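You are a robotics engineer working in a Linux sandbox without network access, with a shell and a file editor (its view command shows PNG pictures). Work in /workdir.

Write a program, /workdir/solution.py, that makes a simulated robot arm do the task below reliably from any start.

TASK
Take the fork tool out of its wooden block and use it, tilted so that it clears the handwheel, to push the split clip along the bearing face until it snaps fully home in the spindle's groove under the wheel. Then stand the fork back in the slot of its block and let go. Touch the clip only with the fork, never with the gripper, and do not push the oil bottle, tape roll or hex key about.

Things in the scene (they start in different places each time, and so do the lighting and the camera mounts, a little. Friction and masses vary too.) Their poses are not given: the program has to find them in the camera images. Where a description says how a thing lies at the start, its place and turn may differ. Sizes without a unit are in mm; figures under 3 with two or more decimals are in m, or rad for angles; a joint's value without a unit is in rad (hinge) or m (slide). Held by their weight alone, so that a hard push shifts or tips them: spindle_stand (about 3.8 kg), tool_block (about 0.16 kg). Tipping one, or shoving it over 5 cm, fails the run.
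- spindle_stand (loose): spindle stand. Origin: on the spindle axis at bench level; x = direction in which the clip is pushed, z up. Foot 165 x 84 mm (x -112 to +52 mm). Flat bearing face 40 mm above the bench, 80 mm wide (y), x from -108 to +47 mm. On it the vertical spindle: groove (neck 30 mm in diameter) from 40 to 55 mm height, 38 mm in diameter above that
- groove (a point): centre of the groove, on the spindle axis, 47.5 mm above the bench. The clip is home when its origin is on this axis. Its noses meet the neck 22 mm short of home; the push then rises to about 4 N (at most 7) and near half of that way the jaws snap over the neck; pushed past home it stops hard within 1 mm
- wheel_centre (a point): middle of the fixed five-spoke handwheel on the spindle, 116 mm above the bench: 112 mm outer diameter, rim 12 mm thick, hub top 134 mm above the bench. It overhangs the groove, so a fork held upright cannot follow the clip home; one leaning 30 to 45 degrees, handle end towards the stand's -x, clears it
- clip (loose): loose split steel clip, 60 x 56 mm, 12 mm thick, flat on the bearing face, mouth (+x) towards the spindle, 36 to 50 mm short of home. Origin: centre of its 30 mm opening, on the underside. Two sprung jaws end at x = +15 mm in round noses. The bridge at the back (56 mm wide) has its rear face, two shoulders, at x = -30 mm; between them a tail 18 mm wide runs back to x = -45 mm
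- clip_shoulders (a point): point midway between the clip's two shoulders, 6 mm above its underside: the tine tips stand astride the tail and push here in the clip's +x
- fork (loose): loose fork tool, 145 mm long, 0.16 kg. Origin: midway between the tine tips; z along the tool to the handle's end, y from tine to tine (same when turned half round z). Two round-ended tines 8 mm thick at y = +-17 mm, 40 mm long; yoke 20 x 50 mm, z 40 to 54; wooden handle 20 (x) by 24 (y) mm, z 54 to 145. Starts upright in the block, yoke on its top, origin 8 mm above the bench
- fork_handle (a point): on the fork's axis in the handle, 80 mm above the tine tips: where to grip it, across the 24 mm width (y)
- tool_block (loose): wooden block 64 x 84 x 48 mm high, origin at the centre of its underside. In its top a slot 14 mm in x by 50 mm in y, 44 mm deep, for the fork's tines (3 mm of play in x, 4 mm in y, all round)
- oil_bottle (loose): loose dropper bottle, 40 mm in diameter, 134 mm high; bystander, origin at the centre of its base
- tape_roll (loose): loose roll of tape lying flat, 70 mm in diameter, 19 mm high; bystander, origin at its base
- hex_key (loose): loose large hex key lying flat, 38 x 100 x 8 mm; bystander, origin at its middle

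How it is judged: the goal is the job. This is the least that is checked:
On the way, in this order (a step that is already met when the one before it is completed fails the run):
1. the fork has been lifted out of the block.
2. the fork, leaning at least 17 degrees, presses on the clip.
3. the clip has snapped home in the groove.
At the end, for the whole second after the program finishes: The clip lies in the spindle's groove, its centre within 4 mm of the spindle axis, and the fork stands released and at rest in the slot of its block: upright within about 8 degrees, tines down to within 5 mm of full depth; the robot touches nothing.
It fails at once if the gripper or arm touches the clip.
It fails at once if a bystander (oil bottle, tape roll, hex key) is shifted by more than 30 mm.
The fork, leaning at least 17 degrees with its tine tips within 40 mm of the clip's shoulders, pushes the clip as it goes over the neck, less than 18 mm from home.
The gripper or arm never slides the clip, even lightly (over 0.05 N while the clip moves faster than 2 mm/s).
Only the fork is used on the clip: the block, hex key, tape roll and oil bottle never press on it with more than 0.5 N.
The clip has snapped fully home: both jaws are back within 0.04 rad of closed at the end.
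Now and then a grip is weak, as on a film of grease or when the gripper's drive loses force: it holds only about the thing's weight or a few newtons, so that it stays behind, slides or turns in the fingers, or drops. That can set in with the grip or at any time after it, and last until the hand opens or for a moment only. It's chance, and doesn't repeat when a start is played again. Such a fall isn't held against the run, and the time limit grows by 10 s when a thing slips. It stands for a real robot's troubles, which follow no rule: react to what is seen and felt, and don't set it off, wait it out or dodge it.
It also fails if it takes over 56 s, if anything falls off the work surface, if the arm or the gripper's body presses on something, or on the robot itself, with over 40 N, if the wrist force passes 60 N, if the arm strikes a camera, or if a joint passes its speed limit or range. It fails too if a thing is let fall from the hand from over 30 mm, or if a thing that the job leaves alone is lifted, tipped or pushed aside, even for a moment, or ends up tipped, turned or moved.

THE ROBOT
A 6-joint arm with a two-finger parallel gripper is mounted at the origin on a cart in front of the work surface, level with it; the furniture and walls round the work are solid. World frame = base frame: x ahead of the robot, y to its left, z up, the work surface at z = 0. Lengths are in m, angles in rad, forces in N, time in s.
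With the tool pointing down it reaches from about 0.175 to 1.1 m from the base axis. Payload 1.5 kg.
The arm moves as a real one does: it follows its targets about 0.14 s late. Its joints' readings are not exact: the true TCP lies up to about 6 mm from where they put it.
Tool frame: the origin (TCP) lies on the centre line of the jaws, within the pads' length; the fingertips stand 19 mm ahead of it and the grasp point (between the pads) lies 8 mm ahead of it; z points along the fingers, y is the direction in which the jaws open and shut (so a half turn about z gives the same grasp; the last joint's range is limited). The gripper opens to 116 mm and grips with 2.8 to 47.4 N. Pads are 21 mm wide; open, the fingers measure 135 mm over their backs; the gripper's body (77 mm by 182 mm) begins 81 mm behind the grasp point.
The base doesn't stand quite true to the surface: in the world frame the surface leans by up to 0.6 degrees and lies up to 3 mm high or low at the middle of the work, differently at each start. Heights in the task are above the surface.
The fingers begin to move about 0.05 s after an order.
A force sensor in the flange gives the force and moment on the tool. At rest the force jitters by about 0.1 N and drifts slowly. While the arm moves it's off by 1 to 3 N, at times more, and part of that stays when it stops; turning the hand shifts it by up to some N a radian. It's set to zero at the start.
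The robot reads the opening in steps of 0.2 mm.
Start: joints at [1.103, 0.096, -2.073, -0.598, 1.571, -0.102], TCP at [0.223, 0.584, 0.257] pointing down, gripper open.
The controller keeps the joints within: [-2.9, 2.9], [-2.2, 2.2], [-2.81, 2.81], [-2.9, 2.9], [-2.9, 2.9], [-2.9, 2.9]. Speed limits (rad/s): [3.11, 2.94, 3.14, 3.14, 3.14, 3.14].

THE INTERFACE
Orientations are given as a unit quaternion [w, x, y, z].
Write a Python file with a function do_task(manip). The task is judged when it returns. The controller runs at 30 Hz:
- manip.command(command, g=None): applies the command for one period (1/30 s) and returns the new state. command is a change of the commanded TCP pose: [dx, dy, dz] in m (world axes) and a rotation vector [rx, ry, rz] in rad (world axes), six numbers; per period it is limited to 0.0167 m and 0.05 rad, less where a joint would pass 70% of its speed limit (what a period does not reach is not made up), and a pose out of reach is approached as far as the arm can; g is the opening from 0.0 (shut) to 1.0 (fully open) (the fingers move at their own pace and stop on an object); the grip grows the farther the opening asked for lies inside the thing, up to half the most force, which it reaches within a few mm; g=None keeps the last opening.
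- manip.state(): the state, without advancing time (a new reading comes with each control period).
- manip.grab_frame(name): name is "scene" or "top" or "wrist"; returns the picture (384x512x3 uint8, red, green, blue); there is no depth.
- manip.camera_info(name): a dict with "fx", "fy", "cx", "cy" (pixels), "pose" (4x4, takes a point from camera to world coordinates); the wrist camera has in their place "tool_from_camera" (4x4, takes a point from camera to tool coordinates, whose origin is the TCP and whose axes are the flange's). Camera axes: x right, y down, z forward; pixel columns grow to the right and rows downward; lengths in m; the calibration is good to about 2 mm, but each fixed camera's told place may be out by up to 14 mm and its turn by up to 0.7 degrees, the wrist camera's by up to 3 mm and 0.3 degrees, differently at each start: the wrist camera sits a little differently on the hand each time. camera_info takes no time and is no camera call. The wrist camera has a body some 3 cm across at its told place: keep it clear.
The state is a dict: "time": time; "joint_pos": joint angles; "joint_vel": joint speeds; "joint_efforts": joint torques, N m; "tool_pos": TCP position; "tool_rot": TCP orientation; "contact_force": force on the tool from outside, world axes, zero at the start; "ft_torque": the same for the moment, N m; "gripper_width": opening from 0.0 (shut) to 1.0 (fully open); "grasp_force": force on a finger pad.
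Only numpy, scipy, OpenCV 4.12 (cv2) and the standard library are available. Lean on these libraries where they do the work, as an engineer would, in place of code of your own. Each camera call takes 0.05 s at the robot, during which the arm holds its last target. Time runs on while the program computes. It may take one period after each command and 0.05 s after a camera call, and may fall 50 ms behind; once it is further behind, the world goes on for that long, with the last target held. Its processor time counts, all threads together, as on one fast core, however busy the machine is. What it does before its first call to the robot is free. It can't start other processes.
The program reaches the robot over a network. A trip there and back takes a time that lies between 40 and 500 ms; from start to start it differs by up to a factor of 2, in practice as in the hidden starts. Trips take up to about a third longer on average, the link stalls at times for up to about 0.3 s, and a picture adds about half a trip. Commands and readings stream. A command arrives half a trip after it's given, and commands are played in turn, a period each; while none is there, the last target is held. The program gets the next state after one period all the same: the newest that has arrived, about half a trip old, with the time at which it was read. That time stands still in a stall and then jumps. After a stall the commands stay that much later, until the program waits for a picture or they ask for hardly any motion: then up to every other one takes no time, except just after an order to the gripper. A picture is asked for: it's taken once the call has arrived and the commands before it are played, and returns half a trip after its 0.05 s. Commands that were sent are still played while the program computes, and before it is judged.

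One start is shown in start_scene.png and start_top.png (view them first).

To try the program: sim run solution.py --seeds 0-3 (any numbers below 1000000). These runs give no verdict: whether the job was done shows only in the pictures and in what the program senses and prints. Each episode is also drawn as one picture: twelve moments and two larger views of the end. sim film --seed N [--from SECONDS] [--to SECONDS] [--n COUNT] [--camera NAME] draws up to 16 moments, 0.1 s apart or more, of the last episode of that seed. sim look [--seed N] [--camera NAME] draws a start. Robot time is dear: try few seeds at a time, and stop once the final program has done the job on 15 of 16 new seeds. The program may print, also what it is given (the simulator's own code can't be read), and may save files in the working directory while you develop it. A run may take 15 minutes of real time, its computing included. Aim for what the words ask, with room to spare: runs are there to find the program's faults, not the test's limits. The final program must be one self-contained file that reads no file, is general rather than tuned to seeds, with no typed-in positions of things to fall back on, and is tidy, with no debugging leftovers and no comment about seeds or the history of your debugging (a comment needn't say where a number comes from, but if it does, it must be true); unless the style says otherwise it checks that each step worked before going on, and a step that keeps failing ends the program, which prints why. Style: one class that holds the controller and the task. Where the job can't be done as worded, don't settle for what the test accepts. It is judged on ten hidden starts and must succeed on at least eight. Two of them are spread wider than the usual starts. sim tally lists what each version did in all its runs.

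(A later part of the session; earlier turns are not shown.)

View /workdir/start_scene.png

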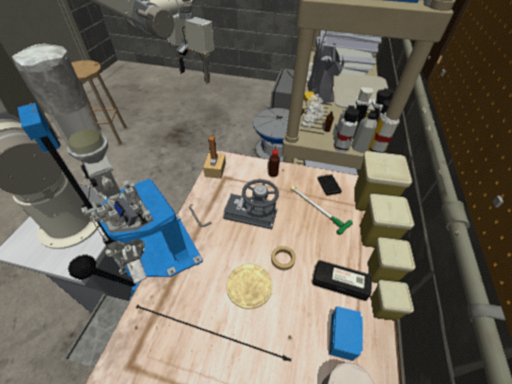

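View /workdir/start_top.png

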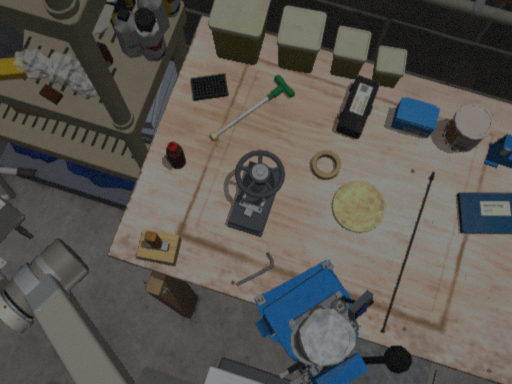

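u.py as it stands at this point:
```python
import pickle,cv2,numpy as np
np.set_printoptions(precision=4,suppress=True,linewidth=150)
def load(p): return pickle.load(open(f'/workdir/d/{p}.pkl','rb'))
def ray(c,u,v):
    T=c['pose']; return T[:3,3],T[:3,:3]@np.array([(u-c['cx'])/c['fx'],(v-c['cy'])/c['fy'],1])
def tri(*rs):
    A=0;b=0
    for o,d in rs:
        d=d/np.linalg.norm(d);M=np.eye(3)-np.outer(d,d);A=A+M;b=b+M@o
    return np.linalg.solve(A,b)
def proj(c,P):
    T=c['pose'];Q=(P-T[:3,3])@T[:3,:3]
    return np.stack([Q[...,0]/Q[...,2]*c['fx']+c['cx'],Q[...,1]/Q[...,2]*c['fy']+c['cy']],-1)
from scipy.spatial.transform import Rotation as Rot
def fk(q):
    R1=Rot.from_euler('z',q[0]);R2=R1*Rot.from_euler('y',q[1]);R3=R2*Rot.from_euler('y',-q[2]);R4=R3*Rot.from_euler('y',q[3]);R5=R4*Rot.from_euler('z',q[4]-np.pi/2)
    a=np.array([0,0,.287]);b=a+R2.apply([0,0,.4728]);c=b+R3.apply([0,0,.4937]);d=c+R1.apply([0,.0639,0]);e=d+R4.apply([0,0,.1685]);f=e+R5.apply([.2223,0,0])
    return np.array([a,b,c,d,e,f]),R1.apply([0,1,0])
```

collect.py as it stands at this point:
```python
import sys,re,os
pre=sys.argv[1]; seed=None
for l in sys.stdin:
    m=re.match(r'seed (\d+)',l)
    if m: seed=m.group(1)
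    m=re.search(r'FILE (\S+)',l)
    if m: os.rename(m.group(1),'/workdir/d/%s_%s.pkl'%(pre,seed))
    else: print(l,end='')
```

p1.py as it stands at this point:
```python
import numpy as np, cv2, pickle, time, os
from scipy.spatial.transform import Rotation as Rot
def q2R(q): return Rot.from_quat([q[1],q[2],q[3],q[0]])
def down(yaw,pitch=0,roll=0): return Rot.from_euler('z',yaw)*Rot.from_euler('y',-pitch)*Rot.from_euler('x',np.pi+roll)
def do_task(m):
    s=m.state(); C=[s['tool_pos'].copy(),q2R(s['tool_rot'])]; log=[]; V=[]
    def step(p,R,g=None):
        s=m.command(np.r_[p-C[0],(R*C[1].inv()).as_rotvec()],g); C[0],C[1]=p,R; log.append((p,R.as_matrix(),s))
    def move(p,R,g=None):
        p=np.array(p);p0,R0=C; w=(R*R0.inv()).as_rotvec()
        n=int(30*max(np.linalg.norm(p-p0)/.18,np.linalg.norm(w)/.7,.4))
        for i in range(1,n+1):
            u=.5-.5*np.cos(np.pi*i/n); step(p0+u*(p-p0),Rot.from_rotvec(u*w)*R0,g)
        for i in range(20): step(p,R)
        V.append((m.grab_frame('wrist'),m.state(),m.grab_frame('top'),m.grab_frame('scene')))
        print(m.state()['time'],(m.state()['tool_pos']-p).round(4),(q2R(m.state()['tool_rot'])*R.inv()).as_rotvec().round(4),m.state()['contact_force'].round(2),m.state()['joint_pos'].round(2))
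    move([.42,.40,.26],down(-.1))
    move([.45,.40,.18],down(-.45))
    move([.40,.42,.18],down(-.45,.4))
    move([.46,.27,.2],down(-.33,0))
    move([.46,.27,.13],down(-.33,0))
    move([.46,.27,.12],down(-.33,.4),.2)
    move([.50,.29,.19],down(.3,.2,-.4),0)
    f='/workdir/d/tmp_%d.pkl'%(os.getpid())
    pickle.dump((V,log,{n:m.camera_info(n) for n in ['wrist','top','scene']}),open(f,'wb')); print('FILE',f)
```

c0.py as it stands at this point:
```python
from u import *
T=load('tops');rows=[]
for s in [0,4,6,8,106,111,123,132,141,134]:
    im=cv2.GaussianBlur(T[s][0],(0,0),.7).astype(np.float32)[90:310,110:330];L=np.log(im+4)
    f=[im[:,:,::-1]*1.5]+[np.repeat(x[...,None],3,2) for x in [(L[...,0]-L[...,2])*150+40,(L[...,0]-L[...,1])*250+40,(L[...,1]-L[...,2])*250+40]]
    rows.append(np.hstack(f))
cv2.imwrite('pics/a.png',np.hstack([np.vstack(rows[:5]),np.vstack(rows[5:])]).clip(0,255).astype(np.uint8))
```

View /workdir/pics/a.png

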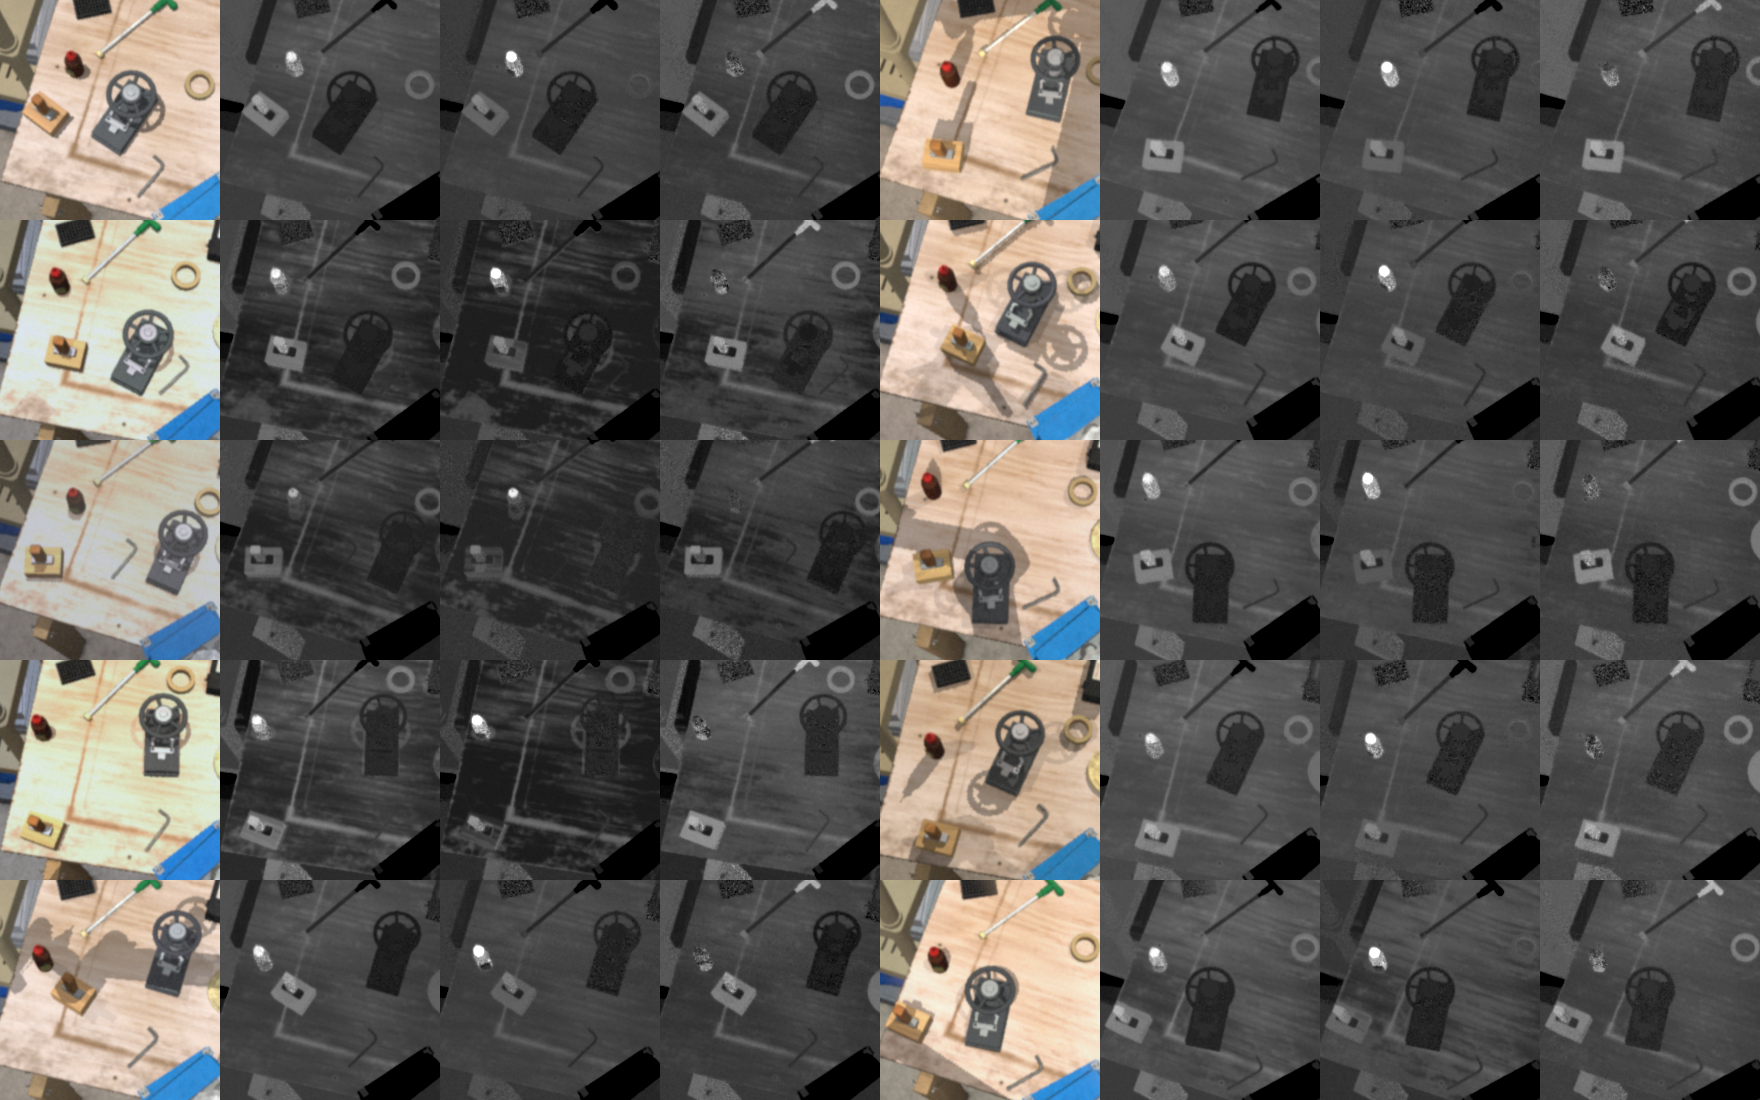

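```bash
cd /workdir; cat > vis.py <<'E'
import itertools

import cv2
import numpy as np
from scipy.ndimage import map_coordinates
from scipy.optimize import least_squares
from scipy.spatial.transform import Rotation

MM = 1e-3
DEG = np.pi / 180

def pose(xyz=(0, 0, 0), rotvec=(0, 0, 0)):
    T = np.eye(4)
    T[:3, :3] = cv2.Rodrigues(np.asarray(rotvec, float))[0]
    T[:3, 3] = xyz
    return T

def apply(T, points):
    return np.asarray(points) @ T[:3, :3].T + T[:3, 3]
inv=np.linalg.inv
def box(x, y, z):
    return np.array(list(itertools.product(x, y, z))) * MM

def circle(radius, z, count=32):
    a = np.linspace(0, 2 * np.pi, count, endpoint=False)
    return np.c_[radius * np.cos(a), radius * np.sin(a), np.full(count, z)] * MM

FOOT = box((-112, 52), (-42, 42), (0, 8))
BED = box((-108, 47), (-40, 40), (8, 40))
BLOCK = box((-32, 32), (-42, 42), (0, 48))
YOKE = box((-10, 10), (-25, 25), (40, 54))
HANDLE = box((-10, 10), (-12, 12), (54, 145))
SEATED = pose((0,0,8*MM))

class View:
    def __init__(self, image, info, camera):
        self.K = np.array([[info["fx"], 0, info["cx"]], [0, info["fy"], info["cy"]], [0, 0, 1]])
        self.camera = camera
        self.image = image
        r, g, b = cv2.split(np.log(cv2.GaussianBlur(image.astype(np.float32), (0, 0), 0.7) + 4))
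        self.light, self.yellow, self.red = (r + g + b) / 3, g - b, r - g
    def project(self, points):
        p = apply(inv(self.camera), points) @ self.K.T
        return p[..., :2] / p[..., 2:]
    def on_plane(self, pixels, z):
        rays = np.c_[pixels, np.ones(len(pixels))] @ inv(self.K).T @ self.camera[:3, :3].T
        return self.camera[:3, 3] + rays * (z - self.camera[2, 3]) / rays[:, 2:]

def search(view, feature, parts, ground, reach, yaws, level=0.04, cell=3*MM):
    corners = view.on_plane([(0, 0), (511, 0), (0, 383), (511, 383)], level)[:, :2]
    low, high = corners.min(0), corners.max(0)
    xs, ys = np.arange(low[0], high[0], cell), np.arange(low[1], high[1], cell)
    grid = np.dstack(np.broadcast_arrays(xs[None], ys[:, None], level))
    plan = cv2.remap(feature, view.project(grid).astype(np.float32), None, cv2.INTER_LINEAR, borderMode=cv2.BORDER_REPLICATE)
    eye, half = view.camera[:3, 3], int(reach / cell)
    def match(centre, yaw, area):
        T = pose((*centre, 0), (0, 0, yaw))
        template = np.full((2 * half + 1,) * 2, ground, np.float32)
        for points, value in parts:
            ray = apply(T, points) - eye
            flat = (eye + ray * (level - eye[2]) / ray[:, 2:])[:, :2]
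            hull = cv2.convexHull(np.int32(16 * ((flat - centre) / cell + half)))
            cv2.fillConvexPoly(template, hull, value, shift=4)
        _, score, _, at = cv2.minMaxLoc(cv2.matchTemplate(area, cv2.GaussianBlur(template, (0, 0), 1), cv2.TM_CCOEFF_NORMED))
        return score, yaw, at
    _, yaw, at = max(match((low + high) / 2, yaw, plan) for yaw in yaws)
    centre = low + (np.array(at) + half) * cell
    i, j = np.maximum(np.array(at) - 8, 0)
    area = plan[j:j + 2 * half + 17, i:i + 2 * half + 17]
    score, yaw, at = max(match(centre, yaw + d * DEG, area) for d in range(-20, 21, 2))
    return pose((*(low + (np.array(at) + (i, j) + half) * cell), 0), (0, 0, yaw)), score

def find_stand(view):
    feature = np.clip(view.yellow, 0, 0.2) * 5 + np.clip(view.light - np.percentile(view.light, 75), -0.8, 0)
    rim = np.stack([circle(45, 116, 16), circle(55, 116, 16)], 1)
    parts = [(FOOT, 0), (BED, 0)] + [(np.vstack([rim[i - 1], rim[i]]), 0) for i in range(16)]
    return search(view, feature.astype(np.float32), parts, 1, 0.125, np.arange(-180, 180, 15) * DEG)

def find_block(view):
    parts = [(BLOCK, 0.55), (apply(SEATED, YOKE), 0.05), (apply(SEATED, HANDLE), 0.65)]
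    return search(view, np.clip(view.yellow, 0.1, 0.7), parts, 0.18, 0.063, np.arange(-90, 90, 15) * DEG)
E
cat > c1.py <<'E'
from u import *
from vis import *
import time
T=load('tops');R={}
for s,(im,c) in T.items():
    t=time.process_time();v=View(im,c,c['pose']);S,a=find_stand(v);B,b=find_block(v);R[s]=(S,B)
    o=[]
    for pitch in (0,15,33):
      for back in (.105,):
        g=apply(S,[-back-.076*np.sin(33*DEG),0,.046+.076*np.cos(33*DEG)]);z=S[:3,:3]@[np.sin(pitch*DEG),0,-np.cos(pitch*DEG)]
        w=g-.2303*z;j1=np.arctan2(w[1],w[0])-np.arcsin(.0639/np.hypot(*w[:2]));o+=[j1,np.hypot(*w[:2])]
    print(s,'%.2f %.2f'%(a,b),S[:2,3].round(3),'%.2f'%np.arctan2(S[1,0],S[0,0]),B[:2,3].round(3),'%.2f'%np.arctan2(B[1,0],B[0,0]),np.round(o,2),'%.2f'%(time.process_time()-t))
pickle.dump(R,open('d/poses.pkl','wb'))
E
python3 c1.py
```

```text
100 0.91 0.79 [0.668 0.215] -0.33 [0.491 0.254] -0.23 [0.35 0.59 0.42 0.55 0.51 0.51] 0.14
101 0.91 0.84 [0.665 0.177] 0.00 [0.467 0.375] 0.07 [0.21 0.55 0.24 0.49 0.27 0.43] 0.14
102 0.90 0.89 [0.636 0.16 ] -0.12 [0.426 0.274] -0.16 [0.23 0.52 0.27 0.47 0.33 0.41] 0.13
103 0.92 0.86 [0.614 0.143] 0.17 [0.488 0.32 ] 0.16 [0.11 0.48 0.1  0.42 0.09 0.36] 0.12
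104 0.94 0.91 [0.6   0.236] -0.30 [0.42 0.35] 0.03 [0.43 0.54 0.51 0.5  0.61 0.46] 0.14
105 0.91 0.85 [0.627 0.202] -0.07 [0.474 0.376] 0.16 [0.29 0.53 0.34 0.47 0.4  0.42] 0.13
106 0.82 0.92 [0.624 0.102] 3.00 [0.519 0.309] -0.35 [ 0.02  0.77  0.01  0.83 -0.    0.9 ] 0.13
107 0.88 0.84 [0.511 0.25 ] 0.07 [0.535 0.379] -0.30 [0.43 0.44 0.49 0.39 0.57 0.33] 0.14
108 0.90 0.91 [0.576 0.127] -0.16 [0.405 0.304] -0.03 [0.19 0.46 0.25 0.41 0.32 0.35] 0.14
109 0.88 0.90 [0.688 0.146] -0.16 [0.418 0.347] -0.03 [0.19 0.57 0.23 0.52 0.28 0.46] 0.13
110 0.80 0.90 [0.652 0.136] 3.04 [0.49 0.34] -0.23 [0.07 0.81 0.06 0.86 0.05 0.93] 0.13
111 0.85 0.94 [0.67  0.144] 0.03 [0.403 0.336] 0.17 [0.14 0.54 0.15 0.48 0.17 0.42] 0.14
112 0.91 0.85 [0.609 0.202] -0.37 [0.516 0.358] 0.26 [0.38 0.54 0.46 0.5  0.56 0.46] 0.14
113 0.91 0.81 [0.567 0.206] -0.03 [0.441 0.356] -0.03 [0.33 0.47 0.38 0.42 0.45 0.37] 0.14
114 0.88 0.91 [0.618 0.156] 0.07 [0.519 0.3  ] -0.52 [0.17 0.49 0.18 0.44 0.2  0.37] 0.14
115 0.91 0.80 [0.648 0.197] 0.14 [0.432 0.293] -0.30 [0.22 0.53 0.23 0.47 0.24 0.41] 0.13
116 0.92 0.85 [0.49  0.226] 0.19 [0.472 0.379] -0.30 [0.36 0.4  0.39 0.34 0.43 0.28] 0.13
117 0.89 0.87 [0.652 0.137] -0.16 [0.475 0.281] -0.19 [0.18 0.53 0.23 0.48 0.29 0.42] 0.14
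118 0.91 0.87 [0.499 0.186] -0.23 [0.538 0.327] 0.26 [0.4  0.42 0.49 0.38 0.63 0.34] 0.13
119 0.90 0.85 [0.617 0.141] -0.26 [0.467 0.33 ] 0.26 [0.23 0.51 0.3  0.46 0.38 0.41] 0.13
120 0.90 0.85 [0.605 0.156] 0.03 [0.368 0.321] -0.05 [0.18 0.48 0.21 0.43 0.24 0.36] 0.13
121 0.91 0.83 [0.535 0.149] 0.00 [0.529 0.32 ] 0.17 [0.21 0.42 0.25 0.36 0.3  0.3 ] 0.12
122 0.92 0.85 [0.567 0.219] -0.23 [0.435 0.372] 0.07 [0.41 0.49 0.49 0.45 0.59 0.41] 0.13
123 0.89 0.89 [0.614 0.164] -0.23 [0.467 0.293] -0.19 [0.27 0.51 0.33 0.46 0.42 0.42] 0.12
124 0.92 0.91 [0.639 0.163] 0.10 [0.504 0.364] -0.33 [0.17 0.52 0.17 0.46 0.19 0.39] 0.14
125 0.84 0.81 [0.653 0.147] 2.91 [0.476 0.405] 0.07 [0.06 0.8  0.04 0.86 0.02 0.92] 0.15
126 0.93 0.90 [0.609 0.134] 0.26 [0.474 0.317] -0.35 [0.07 0.48 0.04 0.42 0.   0.35] 0.13
127 0.91 0.88 [0.563 0.212] 0.19 [0.536 0.356] -0.30 [0.27 0.46 0.29 0.4  0.3  0.34] 0.16
128 0.92 0.90 [0.531 0.193] -0.12 [0.477 0.343] -0.16 [0.35 0.44 0.43 0.39 0.53 0.35] 0.13
129 0.84 0.90 [0.613 0.134] -2.91 [0.406 0.269] 0.35 [0.13 0.77 0.14 0.83 0.15 0.9 ] 0.12
130 0.86 0.87 [0.521 0.126] -0.12 [0.395 0.318] 0.23 [0.21 0.4  0.26 0.35 0.35 0.3 ] 0.11
131 0.90 0.87 [0.531 0.134] -0.26 [0.501 0.278] 0.17 [0.27 0.43 0.35 0.38 0.46 0.34] 0.13
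132 0.92 0.87 [0.462 0.212] 0.16 [0.456 0.35 ] 0.30 [0.36 0.37 0.4  0.31 0.47 0.26] 0.12
133 0.91 0.87 [0.566 0.181] -0.03 [0.416 0.331] 0.14 [0.28 0.46 0.32 0.41 0.39 0.35] 0.13
134 0.94 0.93 [0.519 0.25 ] 0.12 [0.414 0.418] -0.16 [0.41 0.44 0.45 0.39 0.52 0.33] 0.14
135 0.88 0.85 [0.488 0.192] 0.26 [0.548 0.333] -0.30 [0.25 0.38 0.25 0.32 0.24 0.26] 0.13
136 0.90 0.88 [0.582 0.258] -0.14 [0.456 0.405] -0.30 [0.44 0.52 0.51 0.47 0.61 0.43] 0.14
137 0.92 0.90 [0.557 0.164] 0.03 [0.398 0.278] 0.19 [0.22 0.44 0.25 0.38 0.3  0.32] 0.14
138 0.94 0.82 [0.638 0.155] 0.19 [0.485 0.368] -0.23 [0.13 0.51 0.12 0.45 0.1  0.39] 0.14
139 0.91 0.87 [0.525 0.156] -0.30 [0.573 0.309] -0.33 [0.33 0.43 0.42 0.39 0.54 0.35] 0.14
140 0.93 0.90 [0.615 0.183] -0.23 [0.426 0.306] 0.16 [0.31 0.52 0.37 0.47 0.46 0.43] 0.13
141 0.93 0.91 [0.628 0.17 ] -0.23 [0.382 0.317] -0.02 [0.27 0.53 0.33 0.48 0.42 0.43] 0.13
142 0.93 0.85 [0.622 0.148] 0.00 [0.451 0.295] -0.38 [0.17 0.5  0.2  0.44 0.23 0.38] 0.13
143 0.91 0.83 [0.599 0.129] 0.00 [0.515 0.351] 0.19 [0.14 0.47 0.16 0.41 0.19 0.35] 0.14
144 0.91 0.85 [0.617 0.082] -0.30 [0.545 0.286] 0.00 [0.13 0.49 0.18 0.44 0.26 0.39] 0.13
145 0.81 0.89 [0.641 0.096] 2.88 [0.41  0.303] -0.05 [-0.01  0.78 -0.03  0.84 -0.04  0.9 ] 0.13
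146 0.90 0.87 [0.545 0.128] -0.19 [0.389 0.353] -0.16 [0.22 0.43 0.29 0.38 0.38 0.33] 0.13
147 0.93 0.92 [0.674 0.164] -0.03 [0.515 0.311] -0.33 [0.19 0.55 0.22 0.5  0.26 0.44] 0.12
0 0.92 0.90 [0.559 0.212] -0.37 [0.493 0.404] -0.38 [0.43 0.5  0.52 0.46 0.64 0.43] 0.13
1 0.93 0.90 [0.454 0.265] 0.19 [0.487 0.412] -0.03 [0.49 0.39 0.54 0.34 0.62 0.28] 0.13
2 0.87 0.91 [0.532 0.208] -0.30 [0.505 0.394] -0.30 [0.43 0.47 0.53 0.43 0.65 0.4 ] 0.14
3 0.91 0.88 [0.631 0.16 ] 0.03 [0.547 0.289] -0.03 [0.18 0.51 0.2  0.45 0.23 0.39] 0.14
4 0.89 0.86 [0.515 0.149] -0.30 [0.464 0.332] -0.07 [0.32 0.42 0.41 0.38 0.54 0.34] 0.13
5 0.91 0.90 [0.666 0.164] -0.19 [0.396 0.383] -0.23 [0.24 0.56 0.29 0.51 0.35 0.45] 0.12
6 0.84 0.81 [0.566 0.081] -0.09 [0.428 0.378] 0.23 [0.07 0.43 0.1  0.37 0.14 0.31] 0.14
7 0.93 0.88 [0.678 0.209] -0.19 [0.498 0.311] -0.26 [0.31 0.58 0.36 0.54 0.43 0.49] 0.12
8 0.90 0.89 [0.654 0.13 ] 0.14 [0.369 0.367] -0.23 [0.09 0.52 0.08 0.46 0.07 0.4 ] 0.12
9 0.93 0.89 [0.55  0.173] 0.10 [0.481 0.314] -0.35 [0.22 0.43 0.24 0.38 0.27 0.32] 0.13
10 0.94 0.88 [0.547 0.17 ] -0.26 [0.367 0.323] -0.12 [0.33 0.46 0.41 0.41 0.53 0.37] 0.12
11 0.84 0.89 [0.457 0.175] -0.33 [0.535 0.319] -0.03 [0.45 0.39 0.57 0.36 0.73 0.33] 0.13
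```

```bash
cd /workdir; python3 - <<'E'
s=open('p1.py').read()
a=s.index("    move([.42,.40,.26]");b=s.index("    f='/workdir")
s=s[:a]+"""    move([.38,.45,.26],down(.3,.6))
    move([.42,.33,.26],down(.8,.6))
    move([.40,.36,.30],down(-.3,0))
    move([.42,.28,.30],down(-1.8,.75))
    move([.24,.33,.36],down(-1.5,.75))
    move([.42,.30,.42],down(-1.9,1.35))
"""+s[b:]
open('p2.py','w').write(s)
E
cat >> u.py <<'E'
def ik(T):
    z=T[:3,2];w=T[:3,3]-.2223*z;r=np.hypot(*w[:2]);q1=np.arctan2(w[1],w[0])-np.arcsin(.0639/r)
    x1=np.array([np.cos(q1),np.sin(q1),0]);y1=np.array([-np.sin(q1),np.cos(q1),0])
    l=np.cross(z,y1);l/=np.linalg.norm(l);c=w-.1685*l;u,h=c@x1,c[2]-.287;d=np.hypot(u,h)
    e=np.arccos((d*d-.4728**2-.4937**2)/2/.4728/.4937);q2=np.arctan2(u,h)-np.arctan2(.4937*np.sin(e),.4728+.4937*np.cos(e))
    return np.array([q1,q2,-e,np.arctan2(l@x1,l[2])-q2-e,np.arccos(-z@y1),np.arctan2(-l@T[:3,1],l@T[:3,0])])
E
python3 - <<'E'
from u import *
from p2 import down
V,log,c=load('s1_0');T=np.eye(4);s=V[-1][1];T[:3,3]=s['tool_pos'];T[:3,:3]=Rot.from_quat(s['tool_rot'][[1,2,3,0]]).as_matrix();print(ik(T),s['joint_pos'])
L=[([.38,.45,.26],down(.3,.6)),([.42,.33,.26],down(.8,.6)),([.40,.36,.30],down(-.3,0)),([.42,.28,.30],down(-1.8,.75)),([.24,.33,.36],down(-1.5,.75)),([.42,.30,.42],down(-1.9,1.35))]
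for (p,R),(p1,R1) in zip(L,L[1:]):
  for u in (0,.33,.66,1):
    T[:3,3]=np.array(p)*(1-u)+u*np.array(p1);T[:3,:3]=(Rot.from_rotvec(u*(R1*R.inv()).as_rotvec())*R).as_matrix();q=ik(T);print(q.round(2),fk(q)[0][2])
E
```

```text
[ 0.579   0.1566 -2.2794 -0.9425  1.1315  0.3022] [ 0.579   0.1565 -2.2795 -0.9426  1.1315  0.3021]
[ 0.88  0.1  -2.41 -1.46  1.26  0.49] [0.2158 0.2596 0.3597]
[ 0.76  0.06 -2.48 -1.55  1.41  0.24] [0.2226 0.2108 0.3512]
[ 0.62  0.02 -2.54 -1.58  1.58 -0.01] [0.2291 0.1639 0.3483]
[ 0.47 -0.03 -2.57 -1.55  1.76 -0.28] [0.2352 0.119  0.3519]
[ 0.47 -0.03 -2.57 -1.55  1.76 -0.28] [0.2352 0.119  0.3519]
[ 0.56 -0.14 -2.49 -1.19  1.59  0.14] [0.2434 0.1525 0.4092]
[ 0.61 -0.17 -2.36 -0.82  1.53  0.54] [0.265  0.1837 0.4685]
[ 0.61 -0.15 -2.21 -0.49  1.57  0.91] [0.2991 0.2107 0.5223]
[ 0.61 -0.15 -2.21 -0.49  1.57  0.91] [0.2991 0.2107 0.5223]
[ 0.67 -0.13 -2.17 -0.37  1.32  1.46] [0.2983 0.2361 0.5317]
[ 0.69 -0.05 -2.06 -0.11  1.16  2.02] [0.3263 0.2676 0.5479]
[ 0.65  0.07 -1.92  0.21  1.12  2.6 ] [0.3845 0.2937 0.561 ]
[ 0.65  0.07 -1.92  0.21  1.12  2.6 ] [0.3845 0.2937 0.561 ]
[ 0.76 -0.03 -1.97  0.26  1.13  2.6 ] [0.3248 0.3065 0.5811]
[ 0.87 -0.11 -2.    0.31  1.14  2.62] [0.2676 0.3192 0.6018]
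[ 1.01 -0.17 -2.01  0.38  1.15  2.65] [0.2111 0.3331 0.6237]
[ 1.01 -0.17 -2.01  0.38  1.15  2.65] [0.2111 0.3331 0.6237]
[ 0.9  -0.   -1.83  0.61  1.1   2.74] [0.2955 0.374  0.637 ]
[ 0.8   0.18 -1.62  0.85  1.07  2.86] [0.3915 0.4071 0.6398]
[ 0.71  0.38 -1.39  1.12  1.05  3.01] [0.4995 0.4291 0.6317]
```

```bash
cd /workdir; sed -i 's/\[.42,.33,.26\]/[.42,.37,.26]/; s/move(\[.42,.30,.42\],down(-1.9,1.35))/move([.30,.24,.40],down(-1.6,1.35))/' p2.py; sim run p2.py --seeds 0 | python3 collect.py s2; python3 -c "
from u import *
V,log,c=load('s2_0')
I=[cv2.resize(v[0][:,:,::-1],None,fx=1.75,fy=1.75,interpolation=cv2.INTER_CUBIC) for v in V]
cv2.imwrite('pics/a.png',np.vstack([np.hstack(I[i*2:i*2+2]) for i in range(3)]))
"
```

View /workdir/pics/a.png

```text
seed 0: ran (16.72 s)
  peaks (forces smoothed over 0.04 s; joint_speed as a share of its limit): {'wrist_N': 1.14, 'joint_speed': 0.45}
  printed:
    2.6833 [0.0002 0.0004 0.0008] [ 0.0004 -0.0015 -0.0001] [ 3.25 -2.97  3.1 ] [ 0.88  0.1  -2.41 -1.46  1.26  0.49]
    4.5583 [0.0002 0.0005 0.0009] [ 0.0011 -0.0014  0.0001] [ 1.82 -0.99  3.08] [ 0.55  0.03 -2.52 -1.56  1.71 -0.21]
    7.5167 [0.0002 0.0004 0.0008] [-0.0006 -0.0014 -0.    ] [ 4.4  -6.34 -0.23] [ 0.61 -0.15 -2.21 -0.49  1.57  0.91]
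    11.0333 [0.0005 0.0006 0.0013] [-0.0009 -0.0005 -0.0001] [ -1.35 -10.21   4.32] [ 0.65  0.07 -1.91  0.21  1.12  2.6 ]
    13.325 [0.0001 0.0004 0.0008] [-0.0014 -0.0001  0.    ] [  0.41 -10.41   4.06] [ 1.01 -0.17 -2.01  0.38  1.15  2.65]
    15.375 [ 0.0084 -0.0067  0.001 ] [0.0293 0.036  0.0098] [-0.14 -7.56  5.77] [ 0.84  0.04 -1.83  0.95  0.9   2.9 ]
seed 0 drawn, picture: /workdir/pics/film_16_0.png
1 run
```

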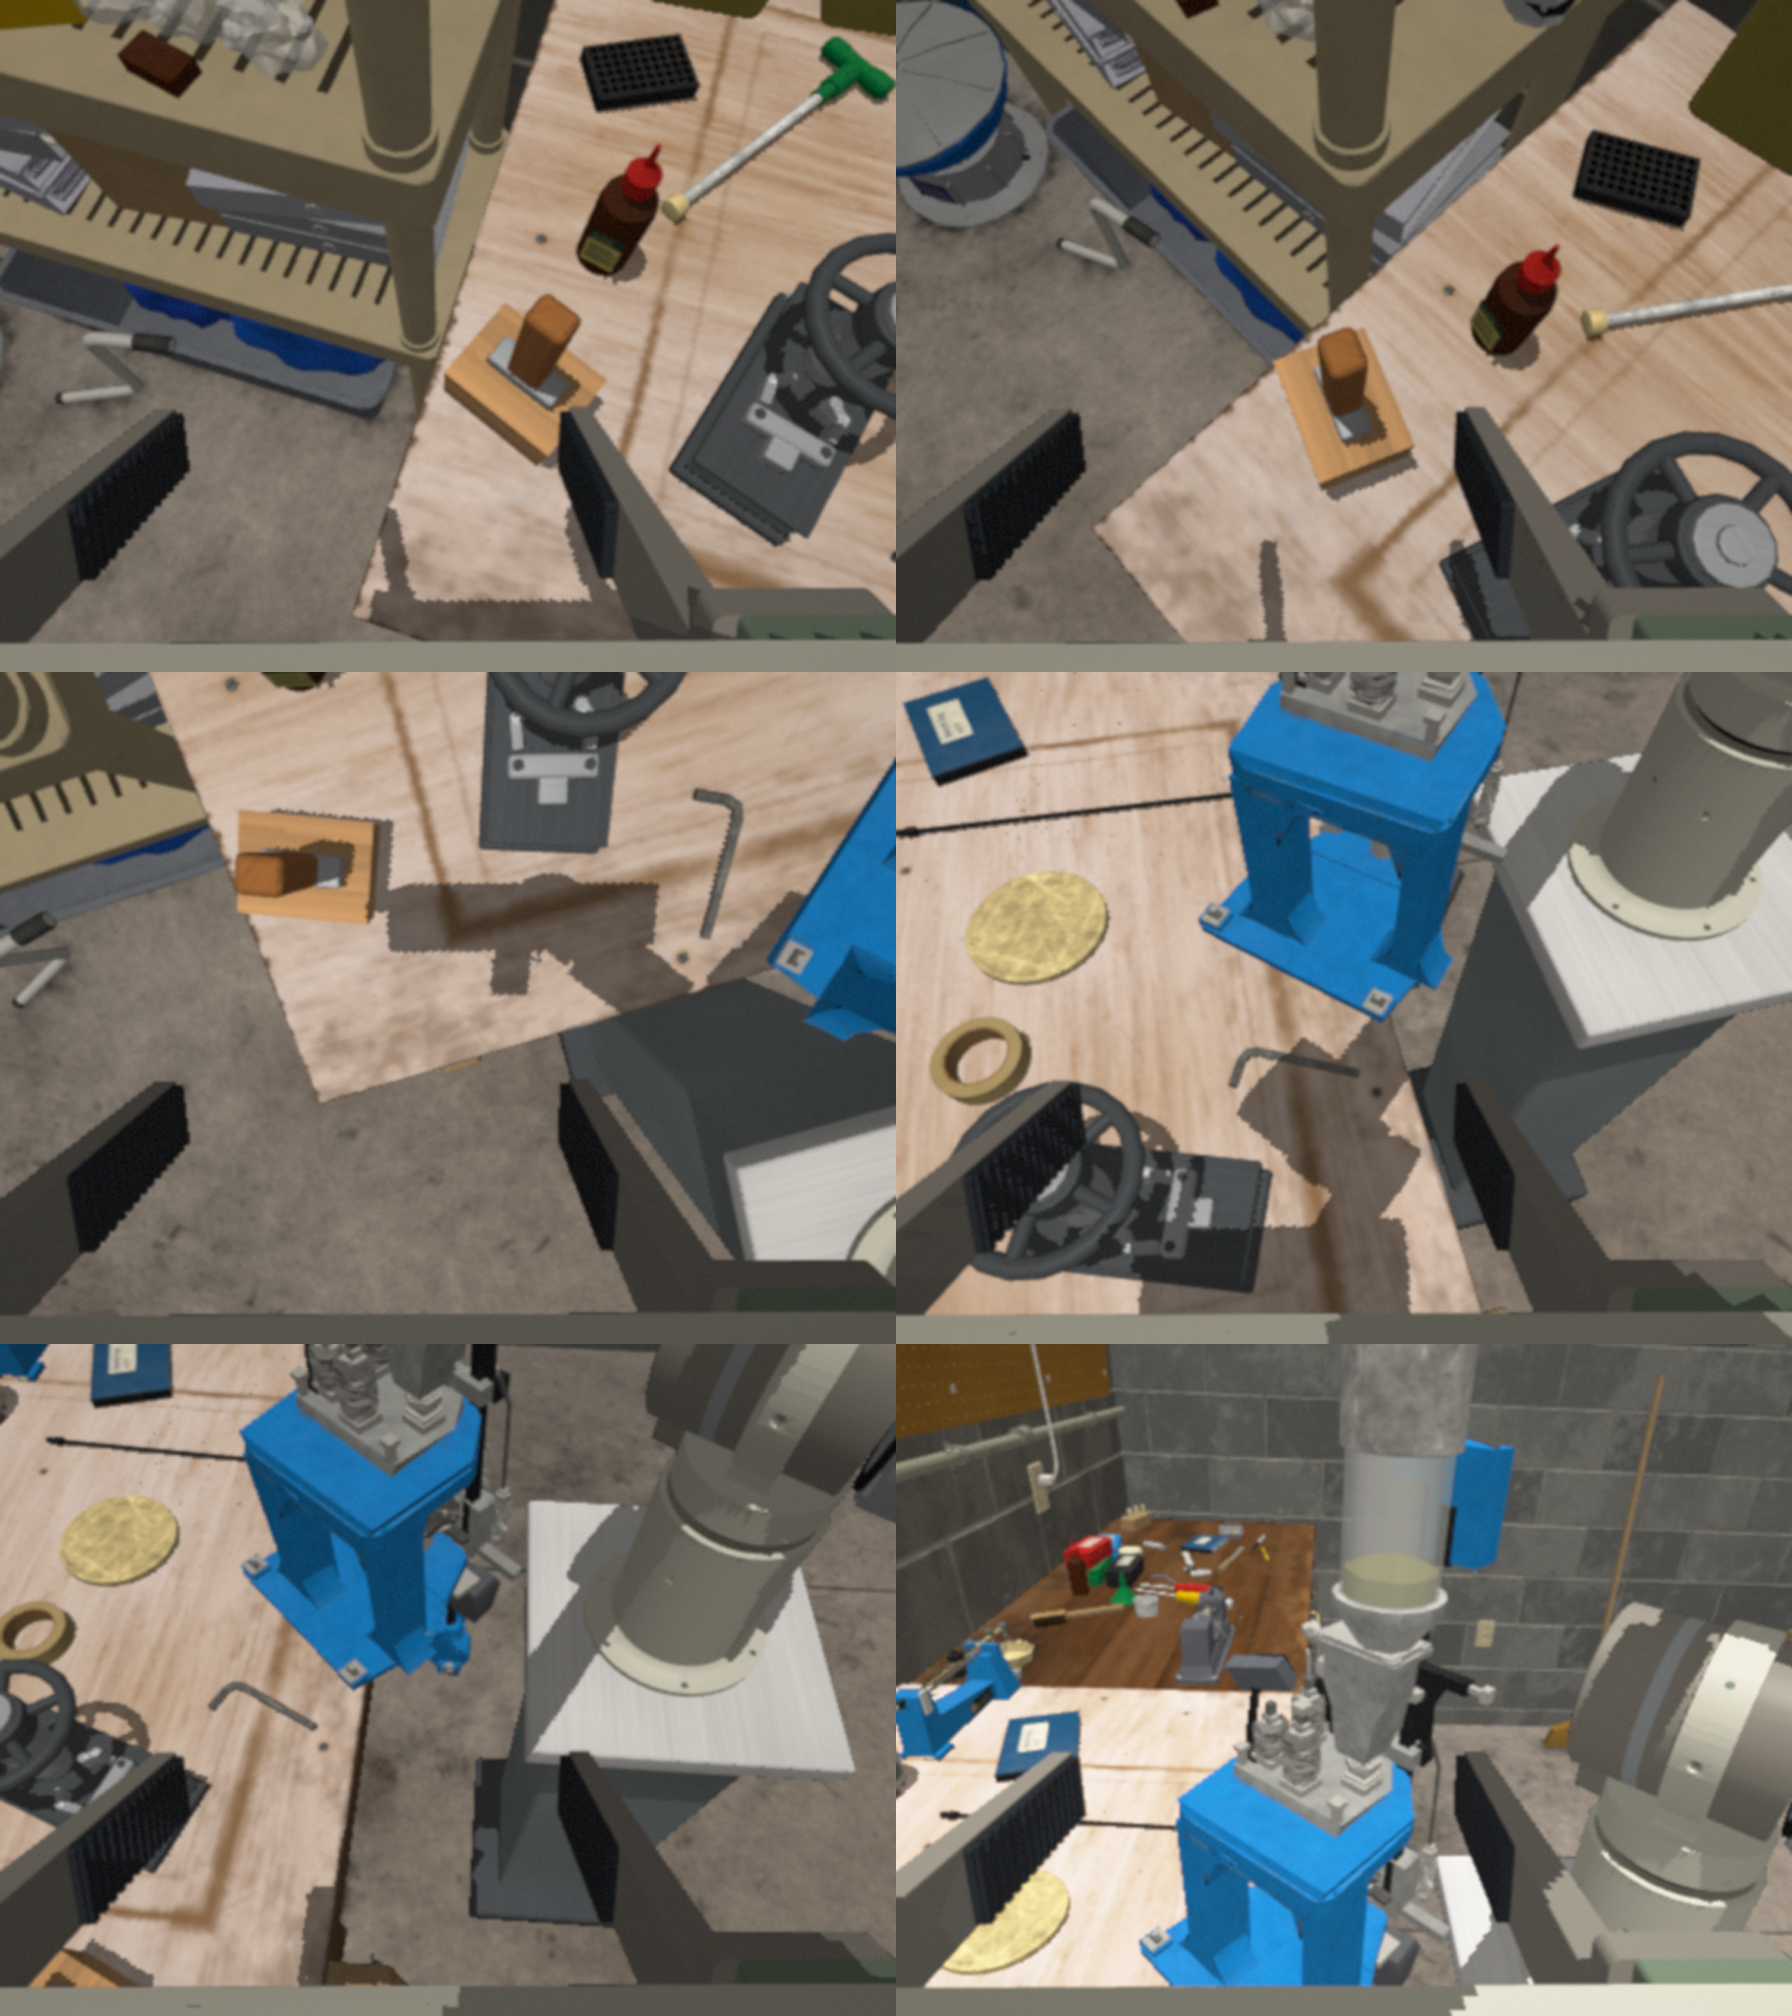

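```bash
cd /workdir; cat >> u.py <<'E'
def tool(s):
    T=np.eye(4);T[:3,3]=s['tool_pos'];T[:3,:3]=Rot.from_quat(s['tool_rot'][[1,2,3,0]]).as_matrix();return T
E
python3 - <<'E'
from u import *
V,log,C=load('s2_0')
cams=[dict(C['wrist'],pose=tool(v[1])@C['wrist']['tool_from_camera']) for v in V]
def r(x,y):
    i=int(y//672)*2+int(x//896);return ray(cams[i],(x%896+.5)/1.75-.5,(y%672+.5)/1.75-.5)
print('shelf corner',tri(r(420,182),r(1358,185)))
print('post front',tri(r(403,155),r(1355,155)))
print('bench corner',tri(r(355,614),r(1095,526),r(320,1102)))
print('blue top near',tri(r(1432,822),r(365,1522),r(1320,1885)))
print('blue top far',tri(r(1229,745),r(241,1432),r(1180,1798)))
print('blue top right',tri(r(1503,715),r(478,1440),r(1412,1815)))
print('toolhead near',tri(r(1434,748),r(394,1462),r(1338,1822)))
print('base',tri(r(1384,1018),r(356,1688),r(768,962)),tri(r(1200,925),r(243,1570),r(1141,1946)))
for x,y in [(1340,1440),(1467,1440),(1344,1350),(1473,1350),(1333,1595),(1447,1595)]:
    o,d=r(x,y);print(o+d*(-.01-o[1])/d[1])
H=[]
for s in range(12):
    D=load(f's0_{s}');R=[]
    for n,(u,v) in (('top',(338,343)),('scene',(52,46))):
        t=load('s0_0')[n][0][v-14:v+15,u-27:u+28];m=cv2.matchTemplate(D[n][0],t,cv2.TM_CCOEFF_NORMED);p=proj(D[n][1],np.array([.246,-.01,.563])).astype(int)
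        mask=np.zeros(m.shape,np.uint8);cv2.circle(mask,(p[0]-27,p[1]-14),25,1,-1);at=cv2.minMaxLoc(m,mask)[3];R.append(ray(D[n][1],at[0]+27,at[1]+14))
    H.append(tri(*R))
print(np.median(H,0),np.std(H,0))
# fingers, in the tool frame
V,log,C=load('s1_0');c=dict(C['wrist'],pose=C['wrist']['tool_from_camera'])
k=1817/1024
for x,y in [(333,1778),(315,1778),(305,1850),(285,1850),(250,1960),(190,1960),(425,1778),(443,1778),(420,1960),(452,1960)]:
    o,d=ray(c,x/k,(y-1363)/k);print((o+d*(.0105-o[0])/d[0])*1000)
E
```

```text
shelf corner [0.6148 0.519  0.0339]
post front [0.6292 0.5369 0.0406]
bench corner [0.3127 0.465  0.0111]
blue top near [0.2911 0.0767 0.196 ]
blue top far [ 0.4021 -0.0117  0.1975]
blue top right [ 0.2163 -0.0048  0.1966]
toolhead near [0.2764 0.0258 0.2063]
base [0.3187 0.1106 0.0083] [ 0.4596 -0.0234  0.0051]
[ 0.2834 -0.01    0.4658]
[ 0.2094 -0.01    0.4684]
[ 0.2828 -0.01    0.5117]
[ 0.2124 -0.01    0.5143]
[ 0.2847 -0.01    0.3704]
[ 0.2096 -0.01    0.3727]
[ 0.2451 -0.0074  0.5462] [0.0065 0.0053 0.0084]
[ 10.5    -10.559    8.6321]
[ 10.5    -15.7885   8.6348]
[ 10.5     -8.6877 -35.1733]
[ 10.5    -13.1389 -35.1704]
[ 10.5     -9.0782 -72.9403]
[ 10.5    -18.9155 -72.9331]
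[10.5    16.1718  8.618 ]
[10.5    21.4021  8.6153]
[ 10.5     18.7969 -72.961 ]
[ 10.5     24.0444 -72.9649]
```

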